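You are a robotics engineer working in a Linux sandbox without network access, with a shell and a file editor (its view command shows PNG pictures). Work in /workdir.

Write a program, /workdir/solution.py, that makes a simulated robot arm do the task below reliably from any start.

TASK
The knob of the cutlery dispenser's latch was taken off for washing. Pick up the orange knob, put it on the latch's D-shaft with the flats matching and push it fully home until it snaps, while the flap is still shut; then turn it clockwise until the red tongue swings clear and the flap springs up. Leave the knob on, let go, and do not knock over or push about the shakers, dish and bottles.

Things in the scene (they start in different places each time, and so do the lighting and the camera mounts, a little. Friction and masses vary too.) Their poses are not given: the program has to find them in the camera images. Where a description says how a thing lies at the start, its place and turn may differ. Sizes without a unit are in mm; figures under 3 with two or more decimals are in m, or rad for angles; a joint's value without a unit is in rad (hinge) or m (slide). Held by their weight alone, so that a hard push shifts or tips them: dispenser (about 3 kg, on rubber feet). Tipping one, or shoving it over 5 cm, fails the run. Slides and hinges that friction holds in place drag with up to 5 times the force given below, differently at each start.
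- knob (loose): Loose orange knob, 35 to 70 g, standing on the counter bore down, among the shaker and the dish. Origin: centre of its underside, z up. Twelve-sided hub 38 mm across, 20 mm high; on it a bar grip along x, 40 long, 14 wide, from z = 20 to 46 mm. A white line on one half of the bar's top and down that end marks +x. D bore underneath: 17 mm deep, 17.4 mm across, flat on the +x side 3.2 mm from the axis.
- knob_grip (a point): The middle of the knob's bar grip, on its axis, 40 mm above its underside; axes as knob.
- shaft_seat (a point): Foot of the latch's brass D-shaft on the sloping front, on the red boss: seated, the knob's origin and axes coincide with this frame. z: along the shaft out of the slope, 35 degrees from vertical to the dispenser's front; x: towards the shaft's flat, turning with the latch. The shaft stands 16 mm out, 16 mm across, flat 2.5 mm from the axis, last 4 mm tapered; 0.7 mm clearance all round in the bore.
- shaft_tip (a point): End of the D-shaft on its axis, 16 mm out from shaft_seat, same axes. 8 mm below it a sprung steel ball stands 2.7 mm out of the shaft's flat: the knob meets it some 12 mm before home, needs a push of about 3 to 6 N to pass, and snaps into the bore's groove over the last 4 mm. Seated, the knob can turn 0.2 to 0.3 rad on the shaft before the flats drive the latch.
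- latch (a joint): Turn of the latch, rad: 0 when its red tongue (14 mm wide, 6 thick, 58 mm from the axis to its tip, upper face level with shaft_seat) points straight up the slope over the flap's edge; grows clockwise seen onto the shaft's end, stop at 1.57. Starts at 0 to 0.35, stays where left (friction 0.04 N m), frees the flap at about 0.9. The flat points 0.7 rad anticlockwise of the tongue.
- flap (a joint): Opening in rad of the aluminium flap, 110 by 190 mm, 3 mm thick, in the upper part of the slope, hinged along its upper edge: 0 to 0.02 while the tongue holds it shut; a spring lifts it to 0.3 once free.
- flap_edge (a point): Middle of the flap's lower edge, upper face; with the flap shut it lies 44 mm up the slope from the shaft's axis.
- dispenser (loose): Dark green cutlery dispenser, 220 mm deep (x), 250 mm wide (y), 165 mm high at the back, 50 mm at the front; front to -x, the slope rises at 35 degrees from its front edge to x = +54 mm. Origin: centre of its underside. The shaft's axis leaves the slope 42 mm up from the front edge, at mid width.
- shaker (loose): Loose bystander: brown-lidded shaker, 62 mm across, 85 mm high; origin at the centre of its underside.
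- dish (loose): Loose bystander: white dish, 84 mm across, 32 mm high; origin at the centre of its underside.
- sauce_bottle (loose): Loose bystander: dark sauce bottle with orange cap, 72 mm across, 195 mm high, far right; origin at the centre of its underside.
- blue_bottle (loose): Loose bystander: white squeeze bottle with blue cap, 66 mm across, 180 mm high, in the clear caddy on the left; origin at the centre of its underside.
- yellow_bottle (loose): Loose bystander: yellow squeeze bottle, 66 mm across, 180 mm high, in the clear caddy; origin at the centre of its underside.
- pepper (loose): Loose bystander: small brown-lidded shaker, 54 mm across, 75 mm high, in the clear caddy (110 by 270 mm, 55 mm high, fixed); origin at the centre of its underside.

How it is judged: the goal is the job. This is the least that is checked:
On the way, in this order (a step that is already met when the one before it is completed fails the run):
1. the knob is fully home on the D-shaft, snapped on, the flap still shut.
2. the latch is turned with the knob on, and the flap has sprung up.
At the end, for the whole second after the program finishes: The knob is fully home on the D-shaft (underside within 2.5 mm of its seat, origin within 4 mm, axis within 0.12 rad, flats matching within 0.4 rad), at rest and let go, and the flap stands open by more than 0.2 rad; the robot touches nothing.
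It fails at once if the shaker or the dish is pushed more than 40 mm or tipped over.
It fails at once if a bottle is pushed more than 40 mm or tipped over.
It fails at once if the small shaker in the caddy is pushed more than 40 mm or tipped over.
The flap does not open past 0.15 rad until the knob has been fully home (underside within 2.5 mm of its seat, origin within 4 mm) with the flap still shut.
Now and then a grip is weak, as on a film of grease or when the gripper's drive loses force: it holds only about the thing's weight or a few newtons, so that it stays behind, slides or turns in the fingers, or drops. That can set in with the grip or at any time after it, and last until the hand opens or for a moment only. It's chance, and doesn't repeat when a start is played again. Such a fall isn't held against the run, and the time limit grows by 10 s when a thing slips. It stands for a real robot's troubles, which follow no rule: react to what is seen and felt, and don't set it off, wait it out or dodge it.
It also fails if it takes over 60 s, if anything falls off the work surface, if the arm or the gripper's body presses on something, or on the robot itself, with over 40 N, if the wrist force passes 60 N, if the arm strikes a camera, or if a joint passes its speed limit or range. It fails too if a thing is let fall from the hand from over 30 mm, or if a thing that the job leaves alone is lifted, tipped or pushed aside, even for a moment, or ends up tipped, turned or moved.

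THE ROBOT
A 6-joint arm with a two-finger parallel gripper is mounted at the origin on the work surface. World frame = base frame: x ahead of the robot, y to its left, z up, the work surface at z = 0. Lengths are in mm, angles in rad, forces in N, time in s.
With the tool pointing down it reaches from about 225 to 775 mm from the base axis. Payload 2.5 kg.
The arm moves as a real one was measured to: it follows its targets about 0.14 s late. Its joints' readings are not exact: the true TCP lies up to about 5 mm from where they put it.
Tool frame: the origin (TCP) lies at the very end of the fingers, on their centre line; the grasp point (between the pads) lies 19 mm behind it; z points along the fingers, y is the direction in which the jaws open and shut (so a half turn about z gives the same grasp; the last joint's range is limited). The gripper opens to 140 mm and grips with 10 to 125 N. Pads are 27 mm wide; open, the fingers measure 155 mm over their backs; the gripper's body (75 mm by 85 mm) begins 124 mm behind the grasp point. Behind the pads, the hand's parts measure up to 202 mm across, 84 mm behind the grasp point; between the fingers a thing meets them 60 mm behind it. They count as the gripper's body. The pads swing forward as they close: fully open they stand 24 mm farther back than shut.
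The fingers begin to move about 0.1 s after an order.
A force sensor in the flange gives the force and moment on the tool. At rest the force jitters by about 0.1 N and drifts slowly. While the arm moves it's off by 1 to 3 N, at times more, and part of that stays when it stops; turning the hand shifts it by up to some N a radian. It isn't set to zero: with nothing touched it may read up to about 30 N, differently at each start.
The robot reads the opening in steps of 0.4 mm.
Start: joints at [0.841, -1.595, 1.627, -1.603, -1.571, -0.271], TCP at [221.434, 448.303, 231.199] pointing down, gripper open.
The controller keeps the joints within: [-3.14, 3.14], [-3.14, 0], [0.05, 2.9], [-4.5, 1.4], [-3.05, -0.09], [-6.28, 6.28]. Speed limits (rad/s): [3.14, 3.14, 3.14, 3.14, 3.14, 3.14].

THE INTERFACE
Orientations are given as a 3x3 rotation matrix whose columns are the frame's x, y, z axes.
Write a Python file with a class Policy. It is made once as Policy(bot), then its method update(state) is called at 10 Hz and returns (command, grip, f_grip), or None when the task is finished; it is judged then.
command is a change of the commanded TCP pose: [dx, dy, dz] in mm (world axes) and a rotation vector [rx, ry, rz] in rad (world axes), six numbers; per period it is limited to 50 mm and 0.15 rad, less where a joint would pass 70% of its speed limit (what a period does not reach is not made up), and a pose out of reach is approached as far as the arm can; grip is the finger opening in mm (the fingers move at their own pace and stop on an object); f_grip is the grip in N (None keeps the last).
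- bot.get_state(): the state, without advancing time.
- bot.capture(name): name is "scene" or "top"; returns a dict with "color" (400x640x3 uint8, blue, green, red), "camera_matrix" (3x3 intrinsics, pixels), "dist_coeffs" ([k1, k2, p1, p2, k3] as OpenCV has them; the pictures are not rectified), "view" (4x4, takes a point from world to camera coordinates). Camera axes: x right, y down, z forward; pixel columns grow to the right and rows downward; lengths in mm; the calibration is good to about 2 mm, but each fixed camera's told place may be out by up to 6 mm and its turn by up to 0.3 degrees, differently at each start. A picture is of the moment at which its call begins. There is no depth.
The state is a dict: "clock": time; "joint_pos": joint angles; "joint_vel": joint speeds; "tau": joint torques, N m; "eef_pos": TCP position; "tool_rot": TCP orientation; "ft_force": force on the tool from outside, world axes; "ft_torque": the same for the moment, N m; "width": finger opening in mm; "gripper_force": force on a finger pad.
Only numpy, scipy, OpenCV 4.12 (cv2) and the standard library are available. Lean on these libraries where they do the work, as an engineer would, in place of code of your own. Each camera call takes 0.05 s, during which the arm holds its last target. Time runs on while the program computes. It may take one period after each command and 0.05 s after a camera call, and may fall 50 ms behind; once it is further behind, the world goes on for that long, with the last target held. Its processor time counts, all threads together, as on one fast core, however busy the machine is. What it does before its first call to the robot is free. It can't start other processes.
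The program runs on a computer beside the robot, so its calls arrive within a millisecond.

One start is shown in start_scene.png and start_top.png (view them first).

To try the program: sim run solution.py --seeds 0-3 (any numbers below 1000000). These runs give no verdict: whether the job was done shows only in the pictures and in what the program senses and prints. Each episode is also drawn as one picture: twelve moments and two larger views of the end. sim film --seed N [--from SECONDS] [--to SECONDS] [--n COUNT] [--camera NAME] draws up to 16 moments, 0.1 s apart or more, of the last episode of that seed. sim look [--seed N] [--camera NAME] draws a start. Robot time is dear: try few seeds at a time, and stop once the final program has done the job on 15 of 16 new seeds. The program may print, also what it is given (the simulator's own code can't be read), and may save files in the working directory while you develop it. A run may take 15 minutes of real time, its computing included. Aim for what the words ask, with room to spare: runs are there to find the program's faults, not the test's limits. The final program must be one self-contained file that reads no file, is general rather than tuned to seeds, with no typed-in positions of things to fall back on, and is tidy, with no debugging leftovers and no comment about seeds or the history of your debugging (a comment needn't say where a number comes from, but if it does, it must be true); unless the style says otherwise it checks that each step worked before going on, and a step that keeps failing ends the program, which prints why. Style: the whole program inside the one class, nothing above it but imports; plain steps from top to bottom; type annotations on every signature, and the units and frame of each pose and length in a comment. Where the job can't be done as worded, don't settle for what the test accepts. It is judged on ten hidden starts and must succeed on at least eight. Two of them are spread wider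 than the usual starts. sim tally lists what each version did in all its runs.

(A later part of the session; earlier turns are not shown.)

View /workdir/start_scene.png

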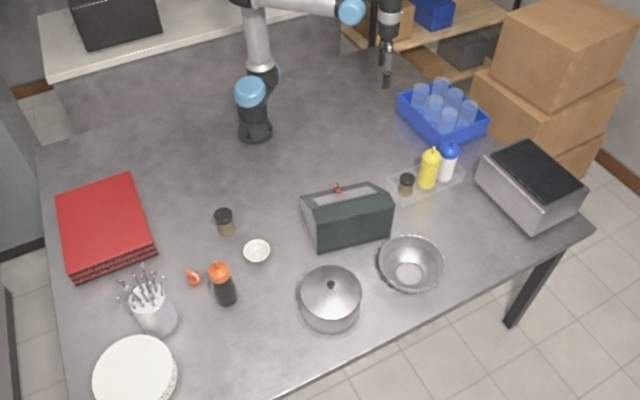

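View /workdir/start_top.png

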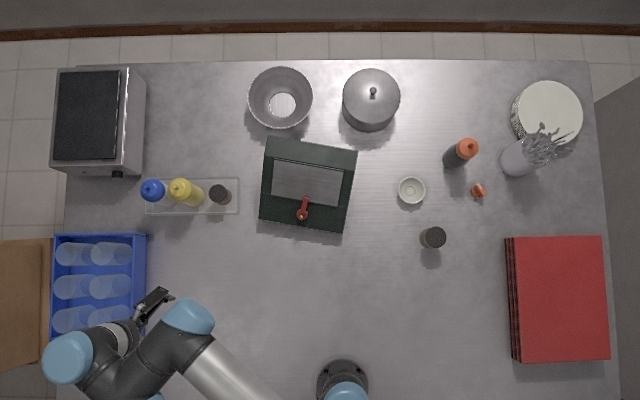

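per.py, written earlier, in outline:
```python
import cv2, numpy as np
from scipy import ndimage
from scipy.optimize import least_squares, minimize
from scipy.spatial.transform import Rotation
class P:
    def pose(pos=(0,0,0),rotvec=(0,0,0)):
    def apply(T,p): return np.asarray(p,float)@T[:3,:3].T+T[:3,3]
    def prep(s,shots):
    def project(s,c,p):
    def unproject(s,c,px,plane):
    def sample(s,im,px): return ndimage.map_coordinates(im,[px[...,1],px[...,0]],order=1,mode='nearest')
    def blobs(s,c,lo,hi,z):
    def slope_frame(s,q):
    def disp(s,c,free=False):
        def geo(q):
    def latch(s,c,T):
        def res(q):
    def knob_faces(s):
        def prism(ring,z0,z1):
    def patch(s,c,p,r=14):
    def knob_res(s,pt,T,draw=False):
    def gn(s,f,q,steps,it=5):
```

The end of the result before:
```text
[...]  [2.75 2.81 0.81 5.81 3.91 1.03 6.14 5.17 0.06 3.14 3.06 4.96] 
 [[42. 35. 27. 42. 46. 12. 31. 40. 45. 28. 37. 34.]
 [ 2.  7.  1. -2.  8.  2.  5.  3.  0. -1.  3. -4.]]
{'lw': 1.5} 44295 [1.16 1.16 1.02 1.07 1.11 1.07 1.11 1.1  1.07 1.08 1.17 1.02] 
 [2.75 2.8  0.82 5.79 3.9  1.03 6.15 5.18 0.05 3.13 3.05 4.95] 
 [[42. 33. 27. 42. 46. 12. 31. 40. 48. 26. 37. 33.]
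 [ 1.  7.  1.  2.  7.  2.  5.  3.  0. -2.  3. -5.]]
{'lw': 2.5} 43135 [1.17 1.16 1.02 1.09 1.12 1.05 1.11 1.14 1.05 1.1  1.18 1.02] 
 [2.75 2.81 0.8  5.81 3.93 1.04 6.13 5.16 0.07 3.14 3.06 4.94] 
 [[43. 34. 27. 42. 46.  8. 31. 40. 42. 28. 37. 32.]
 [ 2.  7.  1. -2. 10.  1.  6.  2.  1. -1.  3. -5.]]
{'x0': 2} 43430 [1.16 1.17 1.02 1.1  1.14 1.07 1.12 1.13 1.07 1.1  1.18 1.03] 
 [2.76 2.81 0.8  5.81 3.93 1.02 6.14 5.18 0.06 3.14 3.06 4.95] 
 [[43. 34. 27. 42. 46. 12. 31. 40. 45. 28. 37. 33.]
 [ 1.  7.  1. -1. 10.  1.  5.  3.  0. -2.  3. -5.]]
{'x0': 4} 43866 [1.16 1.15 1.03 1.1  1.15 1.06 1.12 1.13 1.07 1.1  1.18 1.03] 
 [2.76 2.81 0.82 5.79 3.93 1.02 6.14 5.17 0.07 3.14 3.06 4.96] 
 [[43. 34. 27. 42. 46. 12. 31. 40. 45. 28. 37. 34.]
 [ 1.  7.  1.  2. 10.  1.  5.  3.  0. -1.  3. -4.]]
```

```bash
cd /workdir; (cat per.py; cat <<'E'
import pickle
class Policy(P):
    def __init__(s,bot):
        s.knob_faces();s.bot=bot;s.st=bot.get_state();s.cmd=s.tcp();s.grip=44;s.f=40;s.g=s.run();s.log=[];s.tag='';s.pics={}
    def tcp(s):
        T=np.eye(4);T[:3,:3]=s.st['tool_rot'];T[:3,3]=s.st['eef_pos'];return T
    def update(s,st):
        s.st=st;old=s.cmd.copy();s.log.append((s.tag,old,st))
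        try: next(s.g)
        except StopIteration:
            pickle.dump((s.log,s.pics),open('data/e1.pkl','wb'));return None
        return np.r_[s.cmd[:3,3]-old[:3,3],Rotation.from_matrix(s.cmd[:3,:3]@old[:3,:3].T).as_rotvec()],s.grip,s.f
    def look(s,n,k=2): return s.prep([s.bot.capture(n) for _ in range(k)])
    def wait(s,n):
        for _ in range(n): yield
    def move(s,T,v=35):
        A=s.cmd.copy();d=T[:3,3]-A[:3,3];r=Rotation.from_matrix(T[:3,:3]@A[:3,:3].T).as_rotvec()
        n=int(np.ceil(max(2,1.5*np.linalg.norm(d)/v,1.5*np.linalg.norm(r)/.13)))
        for i in range(1,n+1):
            t=i/n;t=t*t*(3-2*t);c=s.pose(A[:3,3]+d*t,r*t);c[:3,:3]=c[:3,:3]@A[:3,:3];s.cmd=c;yield
    def touch(s,d,step,mx,thr):
        yield from s.wait(4);f0=s.st['ft_force'].copy()
        for i in range(int(mx/step)):
            if -(s.st['ft_force']-f0)@d>thr:break
            s.cmd=s.pose(d*step)@s.cmd;yield
        yield from s.wait(6)
    def run(s):
        c=s.look('top');q=s.knob(c)[0][0][1];D=s.slope_frame(s.disp(c)[1]);l=s.latch(c,D);yield
        K=s.pose((q[0],q[1],0),(0,0,q[2]));S=D@s.pose((0,0,12),(0,0,.7-l[0]));s.pics['S']=S;s.pics['K']=K
        G=s.pose(rotvec=(0,np.pi,0))
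        yield from s.move(K@s.pose((0,0,240))@G)
        yield from s.move(K@s.pose((0,0,34))@G);yield from s.wait(3)
        s.pics['pre']=(s.look('top'),s.look('scene'))
        s.tag='close';s.grip=18;yield from s.wait(8)
        s.tag='hub';yield from s.touch(np.array([0,0,-1.]),.7,22,3)
        s.tag='back';yield from s.move(s.pose((0,0,2.5))@s.cmd);s.grip=0;yield from s.wait(8)
        G=np.linalg.inv(K)@s.cmd;G[2,3]=21
        s.tag='lift';yield from s.move(s.pose((0,0,170))@s.cmd);yield from s.wait(5)
        s.tag='go';yield from s.move(S@s.pose((0,0,90))@G)
        yield from s.move(S@s.pose((0,0,30))@G);yield from s.wait(4)
        s.pics['hover']=(s.look('top'),s.look('scene'))
        yield from s.move(S@s.pose((0,10,28))@G)
        s.tag='tip';yield from s.touch(-S[:3,2],.6,25,3)
        z=(np.linalg.inv(S)@s.tcp()@np.linalg.inv(G))[2,3];print(z)
        s.tag='';yield from s.move(S@s.pose((0,10,z+5))@G);yield from s.move(S@s.pose((0,42,z+5))@G);yield from s.move(S@s.pose((0,42,z-8))@G)
        s.tag='sidey';yield from s.touch(-S[:3,1],.6,30,2.5)
        s.tag='';yield from s.move(S@s.pose((0,42,z-8))@G);yield from s.move(S@s.pose((0,42,z+6))@G);yield from s.move(S@s.pose((-42,0,z+6))@G);yield from s.move(S@s.pose((-42,0,z-8))@G)
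        s.tag='sidex';yield from s.touch(S[:3,0],.6,30,2.5)
E
) > e1.py; sim run e1.py --seeds 0; cat > pl.py <<'E'
import pickle,numpy as np,cv2
from per import *
np.set_printoptions(precision=2,suppress=True,linewidth=200)
L,pics=pickle.load(open('data/e1.pkl','rb'));S=pics['S'];p=P()
for t,c,s in L:
    if t in('',):continue
    F=S if t in('tip','sidey','sidex') else np.eye(4);R=F[:3,:3].T
    print(t,round(s['clock'],1),R@(c[:3,3]-F[:3,3]),R@(s['eef_pos']-c[:3,3]),R@(s['ft_force']-L[0][2]['ft_force']),(R@(s['ft_torque']-L[0][2]['ft_torque'])*1000).round(),round(s['width'],1),round(s['gripper_force']))
O=[]
for k,T in(('pre',pics['K']),('hover',S)):
    r=[]
    for c in pics[k]:
        u=p.project(c,p.apply(T,(0,0,60)));r.append(cv2.resize(cv2.getRectSubPix(c['color'].astype(np.float32),(100,100),tuple(u.round())),None,fx=6,fy=6,interpolation=2))
    O.append(np.hstack(r))
cv2.imwrite('k.png',np.vstack(O).clip(0,255).astype(np.uint8))
E
python3 pl.py; ls pics
```

View /workdir/k.png

```text
seed 0: ran (27.06 s, 0.16 s of it while the program computed)
  peaks (forces smoothed over 0.04 s; joint_speed as a share of its limit): {'wrist_N': 21.88, 'joint_speed': 0.46}
  printed:
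    17.774378359073438
seed 0 drawn, picture: /workdir/pics/film_13_0.png
1 run
close 5.2 [ 624.29 -183.96   34.  ] [0.   0.02 0.02] [ 5.1  -7.88 -0.37] [-291.  -47.   -3.] 44.1 0
close 5.3 [ 624.29 -183.96   34.  ] [-0.02 -0.02 -0.01] [ 5.15 -8.73  0.01] [-413.  -21.  -13.] 21.5 0
close 5.4 [ 624.29 -183.96   34.  ] [0.03 0.01 0.03] [ 5.36 -7.84 -0.13] [-300.  -57.   -4.] 18.2 0
close 5.5 [ 624.29 -183.96   34.  ] [ 0.    0.01 -0.01] [ 5.29 -8.13 -0.38] [-307.  -49.   -8.] 18.2 0
close 5.6 [ 624.29 -183.96   34.  ] [-0.    0.02  0.01] [ 5.49 -7.94 -0.32] [-291.  -48.  -13.] 18.2 0
close 5.7 [ 624.29 -183.96   34.  ] [0.01 0.02 0.03] [ 5.6  -7.9  -0.43] [-300.  -56.   -9.] 18.2 0
close 5.8 [ 624.29 -183.96   34.  ] [ 0.    0.02 -0.  ] [ 5.49 -7.92 -0.42] [-298.  -53.  -12.] 18.2 0
close 5.9 [ 624.29 -183.96   34.  ] [0.02 0.04 0.02] [ 5.47 -7.74 -0.31] [-301.  -47.  -11.] 18.2 0
hub 6.0 [ 624.29 -183.96   34.  ] [-0.    0.01  0.  ] [ 5.27 -7.75 -0.56] [-281.  -56.  -20.] 18.2 0
hub 6.1 [ 624.29 -183.96   34.  ] [-0.01 -0.01  0.01] [ 5.44 -7.92 -0.29] [-301.  -46.   -7.] 18.2 0
hub 6.2 [ 624.29 -183.96   34.  ] [-0.01  0.01 -0.01] [ 5.46 -7.86 -0.36] [-295.  -56.   -9.] 18.2 0
hub 6.3 [ 624.29 -183.96   34.  ] [0.01 0.01 0.02] [ 5.42 -7.87 -0.4 ] [-299.  -50.   -2.] 18.2 0
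hub 6.4 [ 624.29 -183.96   33.3 ] [0.05 0.01 0.64] [ 5.56 -7.95 -0.33] [-300.  -45.   -7.] 18.2 0
hub 6.5 [ 624.29 -183.96   32.6 ] [0.02 0.01 0.89] [ 5.41 -7.92 -0.14] [-289.  -60.   -8.] 18.2 0
hub 6.6 [ 624.29 -183.96   31.9 ] [ 0.   -0.03  0.93] [ 5.07 -8.21 -0.22] [-292.  -50.  -12.] 18.2 0
hub 6.7 [ 624.29 -183.96   31.2 ] [-0.    0.03  0.92] [ 5.64 -7.3   0.22] [-270.  -52.  -15.] 18.2 0
hub 6.8 [ 624.29 -183.96   30.5 ] [0.01 0.01 0.94] [ 5.12 -7.27  0.07] [-278.  -39.   -1.] 18.2 0
hub 6.9 [ 624.29 -183.96   29.8 ] [-0.    0.    0.92] [ 4.98 -7.23 -0.26] [-263.  -37.   -4.] 18.2 0
hub 7.0 [ 624.29 -183.96   29.1 ] [-0.    0.03  0.93] [ 4.9  -7.46  0.11] [-281.  -47.   -6.] 18.2 0
hub 7.1 [ 624.29 -183.96   28.4 ] [0.02 0.02 0.95] [ 4.99 -7.56 -0.11] [-282.  -37.   -9.] 18.2 0
hub 7.2 [ 624.29 -183.96   27.7 ] [-0.02  0.01  0.9 ] [ 5.26 -7.18  0.63] [-273.  -34.   -5.] 18.2 0
hub 7.3 [ 624.29 -183.96   27.  ] [0.   0.05 0.92] [ 5.58 -7.22 -0.37] [-273.  -66.  -11.] 18.2 0
hub 7.4 [ 624.29 -183.96   26.3 ] [-0.    0.    0.92] [ 5.71 -7.9  -0.23] [-286.  -50.  -11.] 18.2 0
hub 7.5 [ 624.29 -183.96   25.6 ] [-0.    0.02  0.9 ] [ 5.77 -8.02 -0.34] [-303.  -60.  -20.] 18.2 0
hub 7.6 [ 624.29 -183.96   24.9 ] [-0.01  0.02  0.91] [ 6.3  -7.47 -0.02] [-273.  -83.  -20.] 18.2 0
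hub 7.7 [ 624.29 -183.96   24.2 ] [0.01 0.01 0.95] [ 6.33 -7.28 -0.25] [-269.  -87.  -14.] 18.2 0
hub 7.8 [ 624.29 -183.96   23.5 ] [0.01 0.02 0.94] [ 6.32 -7.   -0.28] [-264.  -84.  -17.] 18.2 0
hub 7.9 [ 624.29 -183.96   22.8 ] [0.02 0.01 0.95] [ 6.44 -7.51  0.25] [-279.  -91.  -19.] 18.2 0
hub 8.0 [ 624.29 -183.96   22.1 ] [ 0.01 -0.01  0.95] [ 5.79 -7.66 -0.07] [-287.  -72.  -16.] 18.2 0
hub 8.1 [ 624.29 -183.96   21.4 ] [ 0.02 -0.    0.92] [ 6.28 -7.39 -0.03] [-265.  -89.  -16.] 18.2 0
hub 8.2 [ 624.29 -183.96   20.7 ] [0.01 0.03 0.93] [ 5.98 -7.53  0.08] [-278.  -75.  -17.] 18.2 0
hub 8.3 [ 624.29 -183.96   20.  ] [ 0.29 -0.14  1.4 ] [ 4.3  -7.06  9.09] [-32. 436.  -7.] 18.2 4
hub 8.4 [ 624.29 -183.96   20.  ] [ 0.55 -0.27  1.31] [ 3.07 -7.17 13.68] [ 87. 685.  -6.] 18.2 7
hub 8.5 [ 624.29 -183.96   20.  ] [ 0.65 -0.33  1.32] [ 2.92 -6.65 14.42] [118. 735. -11.] 18.2 7
hub 8.6 [ 624.29 -183.96   20.  ] [ 0.69 -0.34  1.33] [ 2.95 -6.57 14.67] [144. 786.  -3.] 18.2 7
hub 8.7 [ 624.29 -183.96   20.  ] [ 0.65 -0.32  1.3 ] [ 2.71 -6.69 14.4 ] [139. 801.  -8.] 18.2 7
hub 8.8 [ 624.29 -183.96   20.  ] [ 0.67 -0.32  1.3 ] [ 2.81 -6.55 14.63] [134. 797. -14.] 18.2 7
hub 8.9 [ 624.29 -183.96   20.  ] [ 0.67 -0.32  1.31] [ 2.81 -6.74 14.45] [141. 792. -16.] 18.2 7
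back 9.0 [ 624.29 -183.96   21.25] [ 0.66 -0.29  0.13] [ 4.83 -7.79  9.65] [-197.   95.   -1.] 18.2 5
back 9.1 [ 624.29 -183.96   22.5 ] [ 0.32 -0.15 -0.94] [ 4.79 -8.32  0.85] [-330. -105.   -4.] 18.2 0
back 9.2 [ 624.29 -183.96   22.5 ] [ 0.02 -0.01 -0.44] [ 5.44 -7.82  0.12] [-293.  -49.   -8.] 18.2 0
back 9.3 [ 624.29 -183.96   22.5 ] [ 0.09 -0.01  0.01] [ 5.17 -8.05 -0.07] [-295.  -52.  -13.] 12.2 42
back 9.4 [ 624.29 -183.96   22.5 ] [-0.01  0.05 -0.03] [ 5.51 -7.76 -0.19] [-283.  -64.  -12.] 12.2 42
back 9.5 [ 624.29 -183.96   22.5 ] [-0.02  0.03 -0.04] [ 5.56 -7.88 -0.11] [-290.  -58.  -10.] 12.2 42
back 9.6 [ 624.29 -183.96   22.5 ] [-0.04  0.01 -0.04] [ 5.68 -7.76 -0.04] [-295.  -61.  -11.] 12.2 42
back 9.7 [ 624.29 -183.96   22.5 ] [-0.07  0.02 -0.06] [ 5.52 -8.15 -0.19] [-290.  -60.  -10.] 12.2 42
back 9.8 [ 624.29 -183.96   22.5 ] [-0.04  0.03 -0.04] [ 5.46 -8.13 -0.07] [-298.  -67.  -17.] 12.2 42
back 9.9 [ 624.29 -183.96   22.5 ] [-0.04  0.06 -0.06] [ 5.25 -7.99 -0.24] [-287.  -56.  -13.] 12.2 42
lift 10.0 [ 624.29 -183.96   29.8 ] [-0.17  0.1  -6.55] [ 5.16 -8.64 -1.31] [-310.  -46.  -20.] 12.2 42
lift 10.1 [ 624.29 -183.96   49.06] [ -0.36   0.19 -19.56] [ 6.29 -6.59 -2.35] [-274.  -65.  -19.] 12.2 42
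lift 10.2 [ 624.29 -183.96   76.29] [ -0.22   0.1  -31.04] [ 4.96 -6.96 -3.42] [-300.  -52.   -8.] 12.2 42
lift 10.3 [ 624.29 -183.96  107.5 ] [  0.12  -0.05 -38.12] [ 4.12 -7.99 -2.66] [-328.  -60.  -14.] 12.2 42
lift 10.4 [ 624.29 -183.96  138.71] [  0.47  -0.24 -40.12] [ 5.72 -8.98 -1.11] [-309.  -74.  -13.] 12.2 42
lift 10.5 [ 624.29 -183.96  165.94] [  0.68  -0.33 -36.95] [ 6.16 -7.37 -1.93] [-291.  -69.  -15.] 12.2 42
lift 10.6 [ 624.29 -183.96  185.2 ] [  0.71  -0.35 -28.6 ] [ 6.33 -7.79 -0.01] [-291.  -74.  -17.] 12.2 42
lift 10.7 [ 624.29 -183.96  192.5 ] [  0.61  -0.3  -15.15] [ 6.71 -8.91  0.83] [-314.  -68.  -23.] 12.2 42
lift 10.8 [ 624.29 -183.96  192.5 ] [ 0.4  -0.18 -4.18] [ 4.49 -8.23  0.83] [-289.  -19.  -13.] 12.2 42
lift 10.9 [ 624.29 -183.96  192.5 ] [ 0.17 -0.09 -0.89] [ 5.32 -7.54 -0.35] [-276.  -42.   -3.] 12.2 42
lift 11.0 [ 624.29 -183.96  192.5 ] [ 0.03  0.02 -0.24] [ 5.66 -7.42 -1.51] [-278.  -57.  -11.] 12.2 42
lift 11.1 [ 624.29 -183.96  192.5 ] [ 0.   -0.01 -0.07] [ 5.78 -7.77 -1.47] [-295.  -63.  -14.] 12.2 42
lift 11.2 [ 624.29 -183.96  192.5 ] [-0.03  0.03 -0.03] [ 5.26 -7.62 -1.55] [-291.  -49.  -10.] 12.2 42
go 11.3 [ 623.59 -182.55  192.41] [ 0.59 -1.19 -0.  ] [ 5.05 -8.21 -1.44] [-317.  -45.  -10.] 12.2 42
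go 11.4 [ 621.56 -178.5   192.15] [ 1.99 -3.91  0.18] [ 5.12 -8.16 -1.31] [-337.  -71.  -10.] 12.2 42
go 11.5 [ 618.33 -172.04  191.74] [ 3.55 -6.96  0.3 ] [ 6.71 -9.02 -1.41] [-382.  -92.  -21.] 12.2 42
go 11.6 [ 614.01 -163.42  191.19] [ 5.   -9.87  0.53] [ 5.37 -8.83 -0.44] [-396.  -62.  -10.] 12.2 42
go 11.7 [ 608.73 -152.87  190.52] [  6.33 -12.52   0.68] [ 6.07 -9.67 -0.17] [-451.  -26.  -31.] 12.2 42
go 11.8 [ 602.6  -140.64  189.74] [  7.48 -14.87   0.86] [  5.33 -10.49   0.39] [-532.   20.  -27.] 12.2 42
go 11.9 [ 595.75 -126.96  188.87] [  8.51 -16.92   1.03] [  4.59 -10.61  -0.38] [-580.   68.  -42.] 12.2 42
go 12.0 [ 588.3  -112.08  187.92] [  9.36 -18.63   1.12] [  6.22 -10.99  -1.55] [-670.  156.  -50.] 12.2 42
go 12.1 [580.37 -96.23 186.91] [ 10.09 -20.04   1.28] [  5.04 -10.23  -1.51] [-714.  226.  -71.] 12.2 42
go 12.2 [572.08 -79.67 185.86] [ 10.64 -21.14   1.39] [  4.03 -11.51  -1.55] [-798.  367.  -68.] 12.2 42
go 12.3 [563.54 -62.62 184.77] [ 11.04 -21.91   1.49] [  3.14 -11.04  -1.24] [-858.  480.  -72.] 12.2 42
go 12.4 [554.89 -45.33 183.67] [ 11.31 -22.39   1.6 ] [  3.88 -12.29  -1.72] [-908.  582.  -99.] 12.2 42
go 12.5 [546.23 -28.04 182.57] [ 11.39 -22.5    1.62] [  1.31 -13.02  -0.46] [-931.  719. -108.] 12.2 42
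go 12.6 [537.7  -11.   181.49] [ 11.32 -22.29   1.65] [  1.18 -12.2   -1.79] [-929.  881. -106.] 12.2 42
go 12.7 [529.4    5.57 180.43] [ 11.08 -21.82   1.58] [  1.11 -14.87  -1.39] [-937.  993. -114.] 12.2 42
go 12.8 [521.47  21.41 179.42] [ 10.7  -20.97   1.53] [ -0.31 -13.89  -1.59] [-881. 1119. -114.] 12.2 42
go 12.9 [514.02  36.29 178.48] [ 10.1  -19.8    1.35] [ -1.32 -14.72  -2.53] [-869. 1240. -116.] 12.2 42
go 13.0 [507.17  49.97 177.6 ] [  9.37 -18.32   1.22] [ -1.31 -14.34  -1.5 ] [-803. 1344. -111.] 12.2 42
go 13.1 [501.05  62.21 176.83] [  8.47 -16.55   1.02] [ -1.84 -13.5   -1.95] [-742. 1427.  -93.] 12.2 42
go 13.2 [495.76  72.75 176.15] [  7.38 -14.45   0.77] [ -2.41 -13.32  -2.33] [-673. 1531.  -82.] 12.2 42
go 13.3 [491.45  81.38 175.6 ] [  6.16 -12.12   0.59] [ -3.61 -13.33  -3.31] [-636. 1616.  -96.] 12.2 42
go 13.4 [488.21  87.84 175.19] [ 4.78 -9.39  0.42] [ -3.05 -13.36  -3.23] [-574. 1641.  -75.] 12.2 42
go 13.5 [486.18  91.89 174.94] [ 3.26 -6.42  0.27] [ -4.47 -12.58  -2.83] [-527. 1697.  -63.] 12.2 42
go 13.6 [485.48  93.29 174.85] [ 1.55 -3.11  0.06] [ -4.38 -13.06  -3.88] [-495. 1728.  -56.] 12.2 42
go 13.7 [494.23  95.06 162.1 ] [-6.93 -2.39 11.35] [ -5.36 -13.24  -2.17] [-478. 1717.  -68.] 12.2 42
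go 13.8 [510.47  98.33 138.44] [-16.16  -3.8   25.46] [ -5.65 -12.94  -2.04] [-495. 1718.  -82.] 12.2 42
go 13.9 [519.22 100.1  125.7 ] [-12.97  -3.1   20.22] [ -4.66 -12.54  -3.52] [-505. 1682.  -89.] 12.2 42
go 14.0 [519.22 100.1  125.7 ] [-4.31 -1.03  5.98] [ -5.09 -12.45  -3.54] [-498. 1715.  -75.] 12.2 42
go 14.1 [519.22 100.1  125.7 ] [-1.26 -0.18  1.04] [ -4.43 -11.81  -3.6 ] [-492. 1702.  -66.] 12.2 42
go 14.2 [519.22 100.1  125.7 ] [-0.36 -0.04  0.1 ] [ -4.44 -12.52  -3.2 ] [-510. 1696.  -80.] 12.2 42
go 14.3 [519.22 100.1  125.7 ] [-0.13  0.03 -0.02] [ -4.78 -12.75  -3.06] [-518. 1700.  -93.] 12.2 42
go 14.6 [516.85 103.98 123.39] [ 2.05 -3.41  1.97] [ -4.65 -13.69  -3.16] [-557. 1663. -135.] 12.2 42
go 14.7 [514.49 107.87 121.09] [ 2.84 -4.67  2.75] [ -4.11 -12.96  -3.85] [-518. 1672. -102.] 12.2 42
tip 14.8 [-0. 10. 49.] [-0.08 -1.93  0.34] [-12.7   -6.06   0.63] [ 816. 1610.   17.] 12.2 42
tip 14.9 [-0. 10. 49.] [-0.02 -0.39  0.07] [-12.64  -6.6    1.14] [ 750. 1595.   19.] 12.2 42
tip 15.0 [-0. 10. 49.] [-0.05 -0.05 -0.01] [-12.27  -6.64   0.99] [ 738. 1596.   30.] 12.2 42
tip 15.1 [-0. 10. 49.] [-0.03  0.01 -0.02] [-12.25  -6.54   0.92] [ 731. 1614.   21.] 12.2 42
tip 15.2 [-0.  10.  48.4] [-0.02  0.05  0.5 ] [-12.7   -6.66   1.14] [ 729. 1616.   19.] 12.2 42
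tip 15.3 [-0.  10.  47.8] [-0.02  0.04  0.71] [-12.64  -6.81   1.33] [ 725. 1604.   30.] 12.2 42
tip 15.4 [-0.  10.  47.2] [-0.03  0.04  0.74] [-12.79  -6.92   0.98] [ 733. 1617.   25.] 12.2 42
tip 15.5 [-0.  10.  46.6] [-0.04  0.04  0.75] [-12.53  -6.45   1.29] [ 743. 1624.   27.] 12.2 42
tip 15.6 [-0. 10. 46.] [-0.04  0.05  0.75] [-13.29  -6.88   1.29] [ 735. 1620.   20.] 12.2 42
tip 15.7 [-0.  10.  45.4] [-0.04  0.04  0.75] [-12.37  -6.86   0.12] [ 747. 1595.   28.] 12.2 42
tip 15.8 [-0.  10.  44.8] [-0.05  0.09  0.74] [-11.67  -6.67   0.42] [ 745. 1582.   45.] 12.2 42
tip 15.9 [-0.  10.  44.2] [-0.04  0.08  0.75] [-12.47  -5.93   1.13] [ 760. 1603.   21.] 12.2 42
tip 16.0 [-0.  10.  43.6] [-0.03  0.06  0.75] [-12.06  -5.64   1.04] [ 766. 1584.   28.] 12.2 42
tip 16.1 [-0. 10. 43.] [-0.02  0.05  0.75] [-12.13  -6.     0.99] [ 770. 1590.   32.] 12.2 42
tip 16.2 [-0.  10.  42.4] [-0.04  0.08  0.75] [-12.3   -5.59   1.11] [ 765. 1606.   26.] 12.2 42
tip 16.3 [-0.  10.  41.8] [-0.04  0.03  0.76] [-12.2   -5.98   1.62] [ 747. 1597.   28.] 12.2 42
tip 16.4 [-0.  10.  41.2] [-0.05  0.05  0.75] [-12.55  -5.96   1.97] [ 751. 1624.   22.] 12.2 42
tip 16.5 [-0.  10.  40.6] [-0.04  0.06  0.75] [-12.43  -6.24   1.5 ] [ 750. 1595.   25.] 12.2 42
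tip 16.6 [-0. 10. 40.] [-0.01  0.06  0.76] [-12.33  -6.12   1.05] [ 755. 1592.   24.] 12.2 42
tip 16.7 [-0.  10.  39.4] [-0.05  0.06  0.76] [-12.29  -5.67   1.22] [ 769. 1604.   20.] 12.2 42
tip 16.8 [-0.  10.  38.8] [-0.04  0.03  0.76] [-12.48  -5.17   1.76] [ 793. 1631.   21.] 12.2 42
tip 16.9 [-0.  10.  38.2] [ 0.19 -0.17  0.96] [-13.86  -4.15  15.08] [1318. 2263.   -2.] 12.2 43
tip 17.0 [-0.  10.  38.2] [ 0.49 -0.45  0.72] [-15.7   -3.42  23.5 ] [1648. 2767.  -36.] 12.2 44
tip 17.1 [-0.  10.  38.2] [ 0.61 -0.56  0.61] [-14.51  -4.02  22.42] [1456. 2533.  -17.] 12.2 44
tip 17.2 [-0.  10.  38.2] [ 0.61 -0.53  0.57] [-14.8   -3.74  23.2 ] [1546. 2562.  -11.] 12.2 44
tip 17.3 [-0.  10.  38.2] [ 0.63 -0.56  0.58] [-14.61  -3.69  23.2 ] [1564. 2552.   -5.] 12.2 44
tip 17.4 [-0.  10.  38.2] [ 0.62 -0.53  0.57] [-14.94  -3.68  23.21] [1571. 2563.  -18.] 12.2 44
tip 17.5 [-0.  10.  38.2] [ 0.61 -0.53  0.57] [-14.76  -3.58  23.14] [1566. 2564.  -15.] 12.2 44
sidey 18.2 [-0.   42.   30.77] [-0.06 -0.25  2.58] [-12.73  -5.79   0.16] [ 782. 1599.   25.] 12.2 42
sidey 18.3 [-0.   42.   30.77] [-0.17  0.05  0.54] [-13.22  -6.16   1.43] [ 745. 1628.   16.] 12.2 42
sidey 18.4 [-0.   42.   30.77] [-0.08  0.1   0.1 ] [-13.1   -6.7    1.34] [ 740. 1638.   14.] 12.2 42
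sidey 18.5 [-0.   42.   30.77] [-0.07  0.09 -0.02] [-13.11  -6.8    1.42] [ 723. 1630.   25.] 12.2 42
sidey 18.6 [-0.   41.4  30.77] [-0.04  0.54 -0.01] [-13.13  -6.67   1.73] [ 736. 1629.   15.] 12.2 42
sidey 18.7 [-0.   40.8  30.77] [-0.07  0.76 -0.03] [-12.96  -6.24   0.89] [ 754. 1617.   21.] 12.2 42
sidey 18.8 [-0.   40.2  30.77] [-0.03  0.78 -0.01] [-12.95  -5.89   1.34] [ 758. 1631.   22.] 12.2 42
sidey 18.9 [-0.   39.6  30.77] [-0.04  0.84 -0.03] [-12.6   -6.     1.08] [ 749. 1619.   10.] 12.2 42
sidey 19.0 [-0.   39.   30.77] [-0.02  0.81 -0.01] [-12.65  -6.92   0.71] [ 725. 1602.   21.] 12.2 42
sidey 19.1 [-0.   38.4  30.77] [-0.03  0.84 -0.02] [-12.71  -6.87   0.79] [ 736. 1600.   21.] 12.2 42
sidey 19.2 [-0.   37.8  30.77] [-0.06  0.84 -0.04] [-12.4   -6.18   0.96] [ 752. 1599.   30.] 12.2 42
sidey 19.3 [-0.   37.2  30.77] [-0.03  0.85 -0.02] [-12.26  -5.66   0.78] [ 765. 1596.   24.] 12.2 42
sidey 19.4 [-0.   36.6  30.77] [-0.05  0.83 -0.04] [-13.64  -5.43   0.61] [ 766. 1635.    6.] 12.2 42
sidey 19.5 [-0.   36.   30.77] [-0.02  0.84 -0.02] [-12.52  -5.67   0.88] [ 766. 1618.   10.] 12.2 42
sidey 19.6 [-0.   35.4  30.77] [-0.04  0.84 -0.03] [-11.62  -6.04   0.67] [ 768. 1570.   28.] 12.2 42
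sidey 19.7 [-0.   34.8  30.77] [-0.04  0.85 -0.03] [-11.43  -5.2    1.2 ] [ 769. 1572.   22.] 12.2 42
sidey 19.8 [-0.   34.2  30.77] [-0.06  0.84 -0.03] [-11.91  -5.74   1.06] [ 759. 1587.   29.] 12.2 42
sidey 19.9 [-0.   33.6  30.77] [-0.05  0.83 -0.03] [-12.19  -5.84   1.15] [ 765. 1586.   29.] 12.2 42
sidey 20.0 [-0.   33.   30.77] [-0.06  0.84 -0.03] [-11.98  -5.75   1.45] [ 765. 1596.   22.] 12.2 42
sidey 20.1 [-0.   32.4  30.77] [-0.04  0.81 -0.02] [-11.74  -5.67   1.01] [ 775. 1586.   31.] 12.2 42
sidey 20.2 [-0.   31.8  30.77] [-0.06  0.85 -0.03] [-11.81  -5.7    0.96] [ 770. 1590.   27.] 12.2 42
sidey 20.3 [-0.   31.2  30.77] [-0.06  0.86 -0.04] [-12.14  -5.63   0.77] [ 779. 1592.   15.] 12.2 42
sidey 20.4 [-0.   30.6  30.77] [-0.03  0.83 -0.02] [-12.77  -5.79   0.99] [ 749. 1617.   22.] 12.2 42
sidey 20.5 [-0.   30.   30.77] [-0.05  0.83 -0.02] [-12.46  -6.12   0.55] [ 761. 1598.   36.] 12.2 42
sidey 20.6 [-0.   29.4  30.77] [-0.03  0.82 -0.02] [-12.18  -6.46   0.35] [ 741. 1588.   34.] 12.2 42
sidey 20.7 [-0.   28.8  30.77] [-0.04  0.83 -0.04] [-12.18  -6.19   0.03] [ 755. 1588.   32.] 12.2 42
sidey 20.8 [-0.   28.2  30.77] [-0.05  0.85 -0.03] [-12.    -6.02   0.8 ] [ 763. 1584.   25.] 12.2 42
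sidey 20.9 [-0.   27.6  30.77] [-0.04  0.83 -0.03] [-12.25  -6.26   1.16] [ 756. 1594.   28.] 12.2 42
sidey 21.0 [-0.   27.   30.77] [-0.03  0.81 -0.02] [-12.25  -5.84   0.87] [ 776. 1600.   20.] 12.2 42
sidey 21.1 [-0.   26.4  30.77] [-0.05  0.83 -0.02] [-12.7   -5.73   1.16] [ 761. 1604.   20.] 12.2 42
sidey 21.2 [-0.   25.8  30.77] [-0.07  0.84 -0.05] [-12.38  -5.84   1.12] [ 763. 1597.   29.] 12.2 42
sidey 21.3 [-0.   25.2  30.77] [-0.07  0.84 -0.04] [-12.    -5.76   1.48] [ 847. 1592.   25.] 12.2 42
sidey 21.4 [-0.   24.6  30.77] [-0.08  1.11 -0.09] [-11.73  -3.2    2.28] [1609. 1554.   25.] 12.2 42
sidey 21.5 [-0.   24.6  30.77] [-0.09  0.87 -0.16] [-11.67  -1.07   1.8 ] [2190. 1534.   13.] 12.2 42
sidey 21.6 [-0.   24.6  30.77] [-0.11  0.83 -0.2 ] [-11.7   -0.86   1.93] [2353. 1534.   19.] 12.2 42
sidey 21.7 [-0.   24.6  30.77] [-0.11  0.8  -0.2 ] [-11.79  -0.71   1.77] [2378. 1534.   10.] 12.2 42
sidey 21.8 [-0.   24.6  30.77] [-0.1   0.84 -0.21] [-11.73  -0.66   1.91] [2390. 1529.    3.] 12.2 42
sidey 21.9 [-0.   24.6  30.77] [-0.11  0.78 -0.21] [-11.89  -0.9    1.84] [2384. 1536.    5.] 12.2 42
sidey 22.0 [-0.   24.6  30.77] [-0.09  0.8  -0.19] [-11.54  -0.73   1.67] [2392. 1527.   19.] 12.2 42
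sidex 23.0 [-42.    -0.    30.77] [0.16 0.28 2.78] [-12.91  -6.1    0.77] [ 717. 1631.   28.] 12.2 42
sidex 23.1 [-42.    -0.    30.77] [-0.07  0.2   0.6 ] [-13.07  -6.81   1.9 ] [ 730. 1622.   24.] 12.2 42
sidex 23.2 [-42.    -0.    30.77] [-0.02  0.09  0.14] [-12.78  -6.45   1.58] [ 726. 1620.   18.] 12.2 42
sidex 23.3 [-42.    -0.    30.77] [-0.05  0.07  0.  ] [-12.71  -6.24   1.61] [ 752. 1621.   16.] 12.2 42
sidex 23.4 [-41.4   -0.    30.77] [-0.59  0.06 -0.02] [-12.74  -6.22   1.55] [ 741. 1631.   25.] 12.2 42
sidex 23.5 [-40.8   -0.    30.77] [-0.77  0.04 -0.02] [-12.39  -6.18   1.73] [ 746. 1596.   21.] 12.2 42
sidex 23.6 [-40.2   -0.    30.77] [-0.8   0.07 -0.03] [-12.32  -6.46   1.21] [ 748. 1606.   26.] 12.2 42
sidex 23.7 [-39.6   -0.    30.77] [-0.83  0.04 -0.02] [-13.29  -6.53   1.35] [ 722. 1629.   14.] 12.2 42
sidex 23.8 [-39.    -0.    30.77] [-0.81  0.05 -0.02] [-12.93  -6.43   1.33] [ 745. 1624.   13.] 12.2 42
sidex 23.9 [-38.4    0.    30.77] [-0.81  0.07 -0.02] [-13.14  -6.39   0.87] [ 744. 1628.   18.] 12.2 42
sidex 24.0 [-37.8    0.    30.77] [-0.85  0.07 -0.04] [-12.65  -5.93   0.38] [ 773. 1614.   14.] 12.2 42
sidex 24.1 [-37.2    0.    30.77] [-0.82  0.05 -0.02] [-13.33  -6.03   0.05] [ 766. 1620.   25.] 12.2 42
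sidex 24.2 [-36.6    0.    30.77] [-0.8   0.06 -0.02] [-12.62  -6.41   0.7 ] [ 752. 1617.    4.] 12.2 42
sidex 24.3 [-36.     0.    30.77] [-0.82  0.1  -0.04] [-12.5   -6.72   0.3 ] [ 746. 1606.   24.] 12.2 42
sidex 24.4 [-35.4    0.    30.77] [-0.84  0.07 -0.03] [-12.7   -6.88   0.85] [ 720. 1610.   27.] 12.2 42
sidex 24.5 [-34.8    0.    30.77] [-0.81  0.06 -0.03] [-13.36  -6.62   1.29] [ 750. 1624.   24.] 12.2 42
sidex 24.6 [-34.2    0.    30.77] [-0.82  0.05 -0.02] [-12.49  -5.75   1.36] [ 763. 1614.   20.] 12.2 42
sidex 24.7 [-33.6    0.    30.77] [-0.82  0.05 -0.03] [-12.25  -5.55   1.5 ] [ 764. 1601.   17.] 12.2 42
sidex 24.8 [-33.     0.    30.77] [-0.8   0.05 -0.02] [-13.04  -4.98   1.6 ] [ 787. 1612.   25.] 12.2 42
sidex 24.9 [-32.4    0.    30.77] [-0.82  0.04 -0.02] [-12.6   -5.77   1.12] [ 760. 1613.   23.] 12.2 42
sidex 25.0 [-31.8    0.    30.77] [-0.82  0.06 -0.02] [-13.02  -5.47   1.25] [ 772. 1616.   16.] 12.2 42
sidex 25.1 [-31.2    0.    30.77] [-0.82  0.05 -0.03] [-13.5   -6.26   1.24] [ 744. 1812.   19.] 12.2 42
sidex 25.2 [-30.6    0.    30.77] [-1.13  0.08 -0.1 ] [-15.77  -6.24   1.43] [ 733. 2602.   31.] 12.2 42
sidex 25.3 [-30.6    0.    30.77] [-0.92  0.13 -0.17] [-17.67  -6.05   1.61] [ 704. 3224.   13.] 12.2 42
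sidex 25.4 [-30.6    0.    30.77] [-0.88  0.14 -0.22] [-17.94  -5.97   1.57] [ 708. 3389.    8.] 12.2 42
sidex 25.5 [-30.6    0.    30.77] [-0.82  0.11 -0.22] [-18.25  -5.81   1.95] [ 721. 3426.   22.] 12.2 42
sidex 25.6 [-30.6    0.    30.77] [-0.82  0.15 -0.24] [-18.    -5.77   1.86] [ 754. 3391.   23.] 12.2 42
sidex 25.7 [-30.6    0.    30.77] [-0.81  0.14 -0.23] [-17.88  -5.91   1.87] [ 750. 3386.   30.] 12.2 42
sidex 25.8 [-30.6    0.    30.77] [-0.8   0.11 -0.21] [-17.83  -5.96   2.  ] [ 749. 3392.   34.] 12.2 42
film_13_0.png
```

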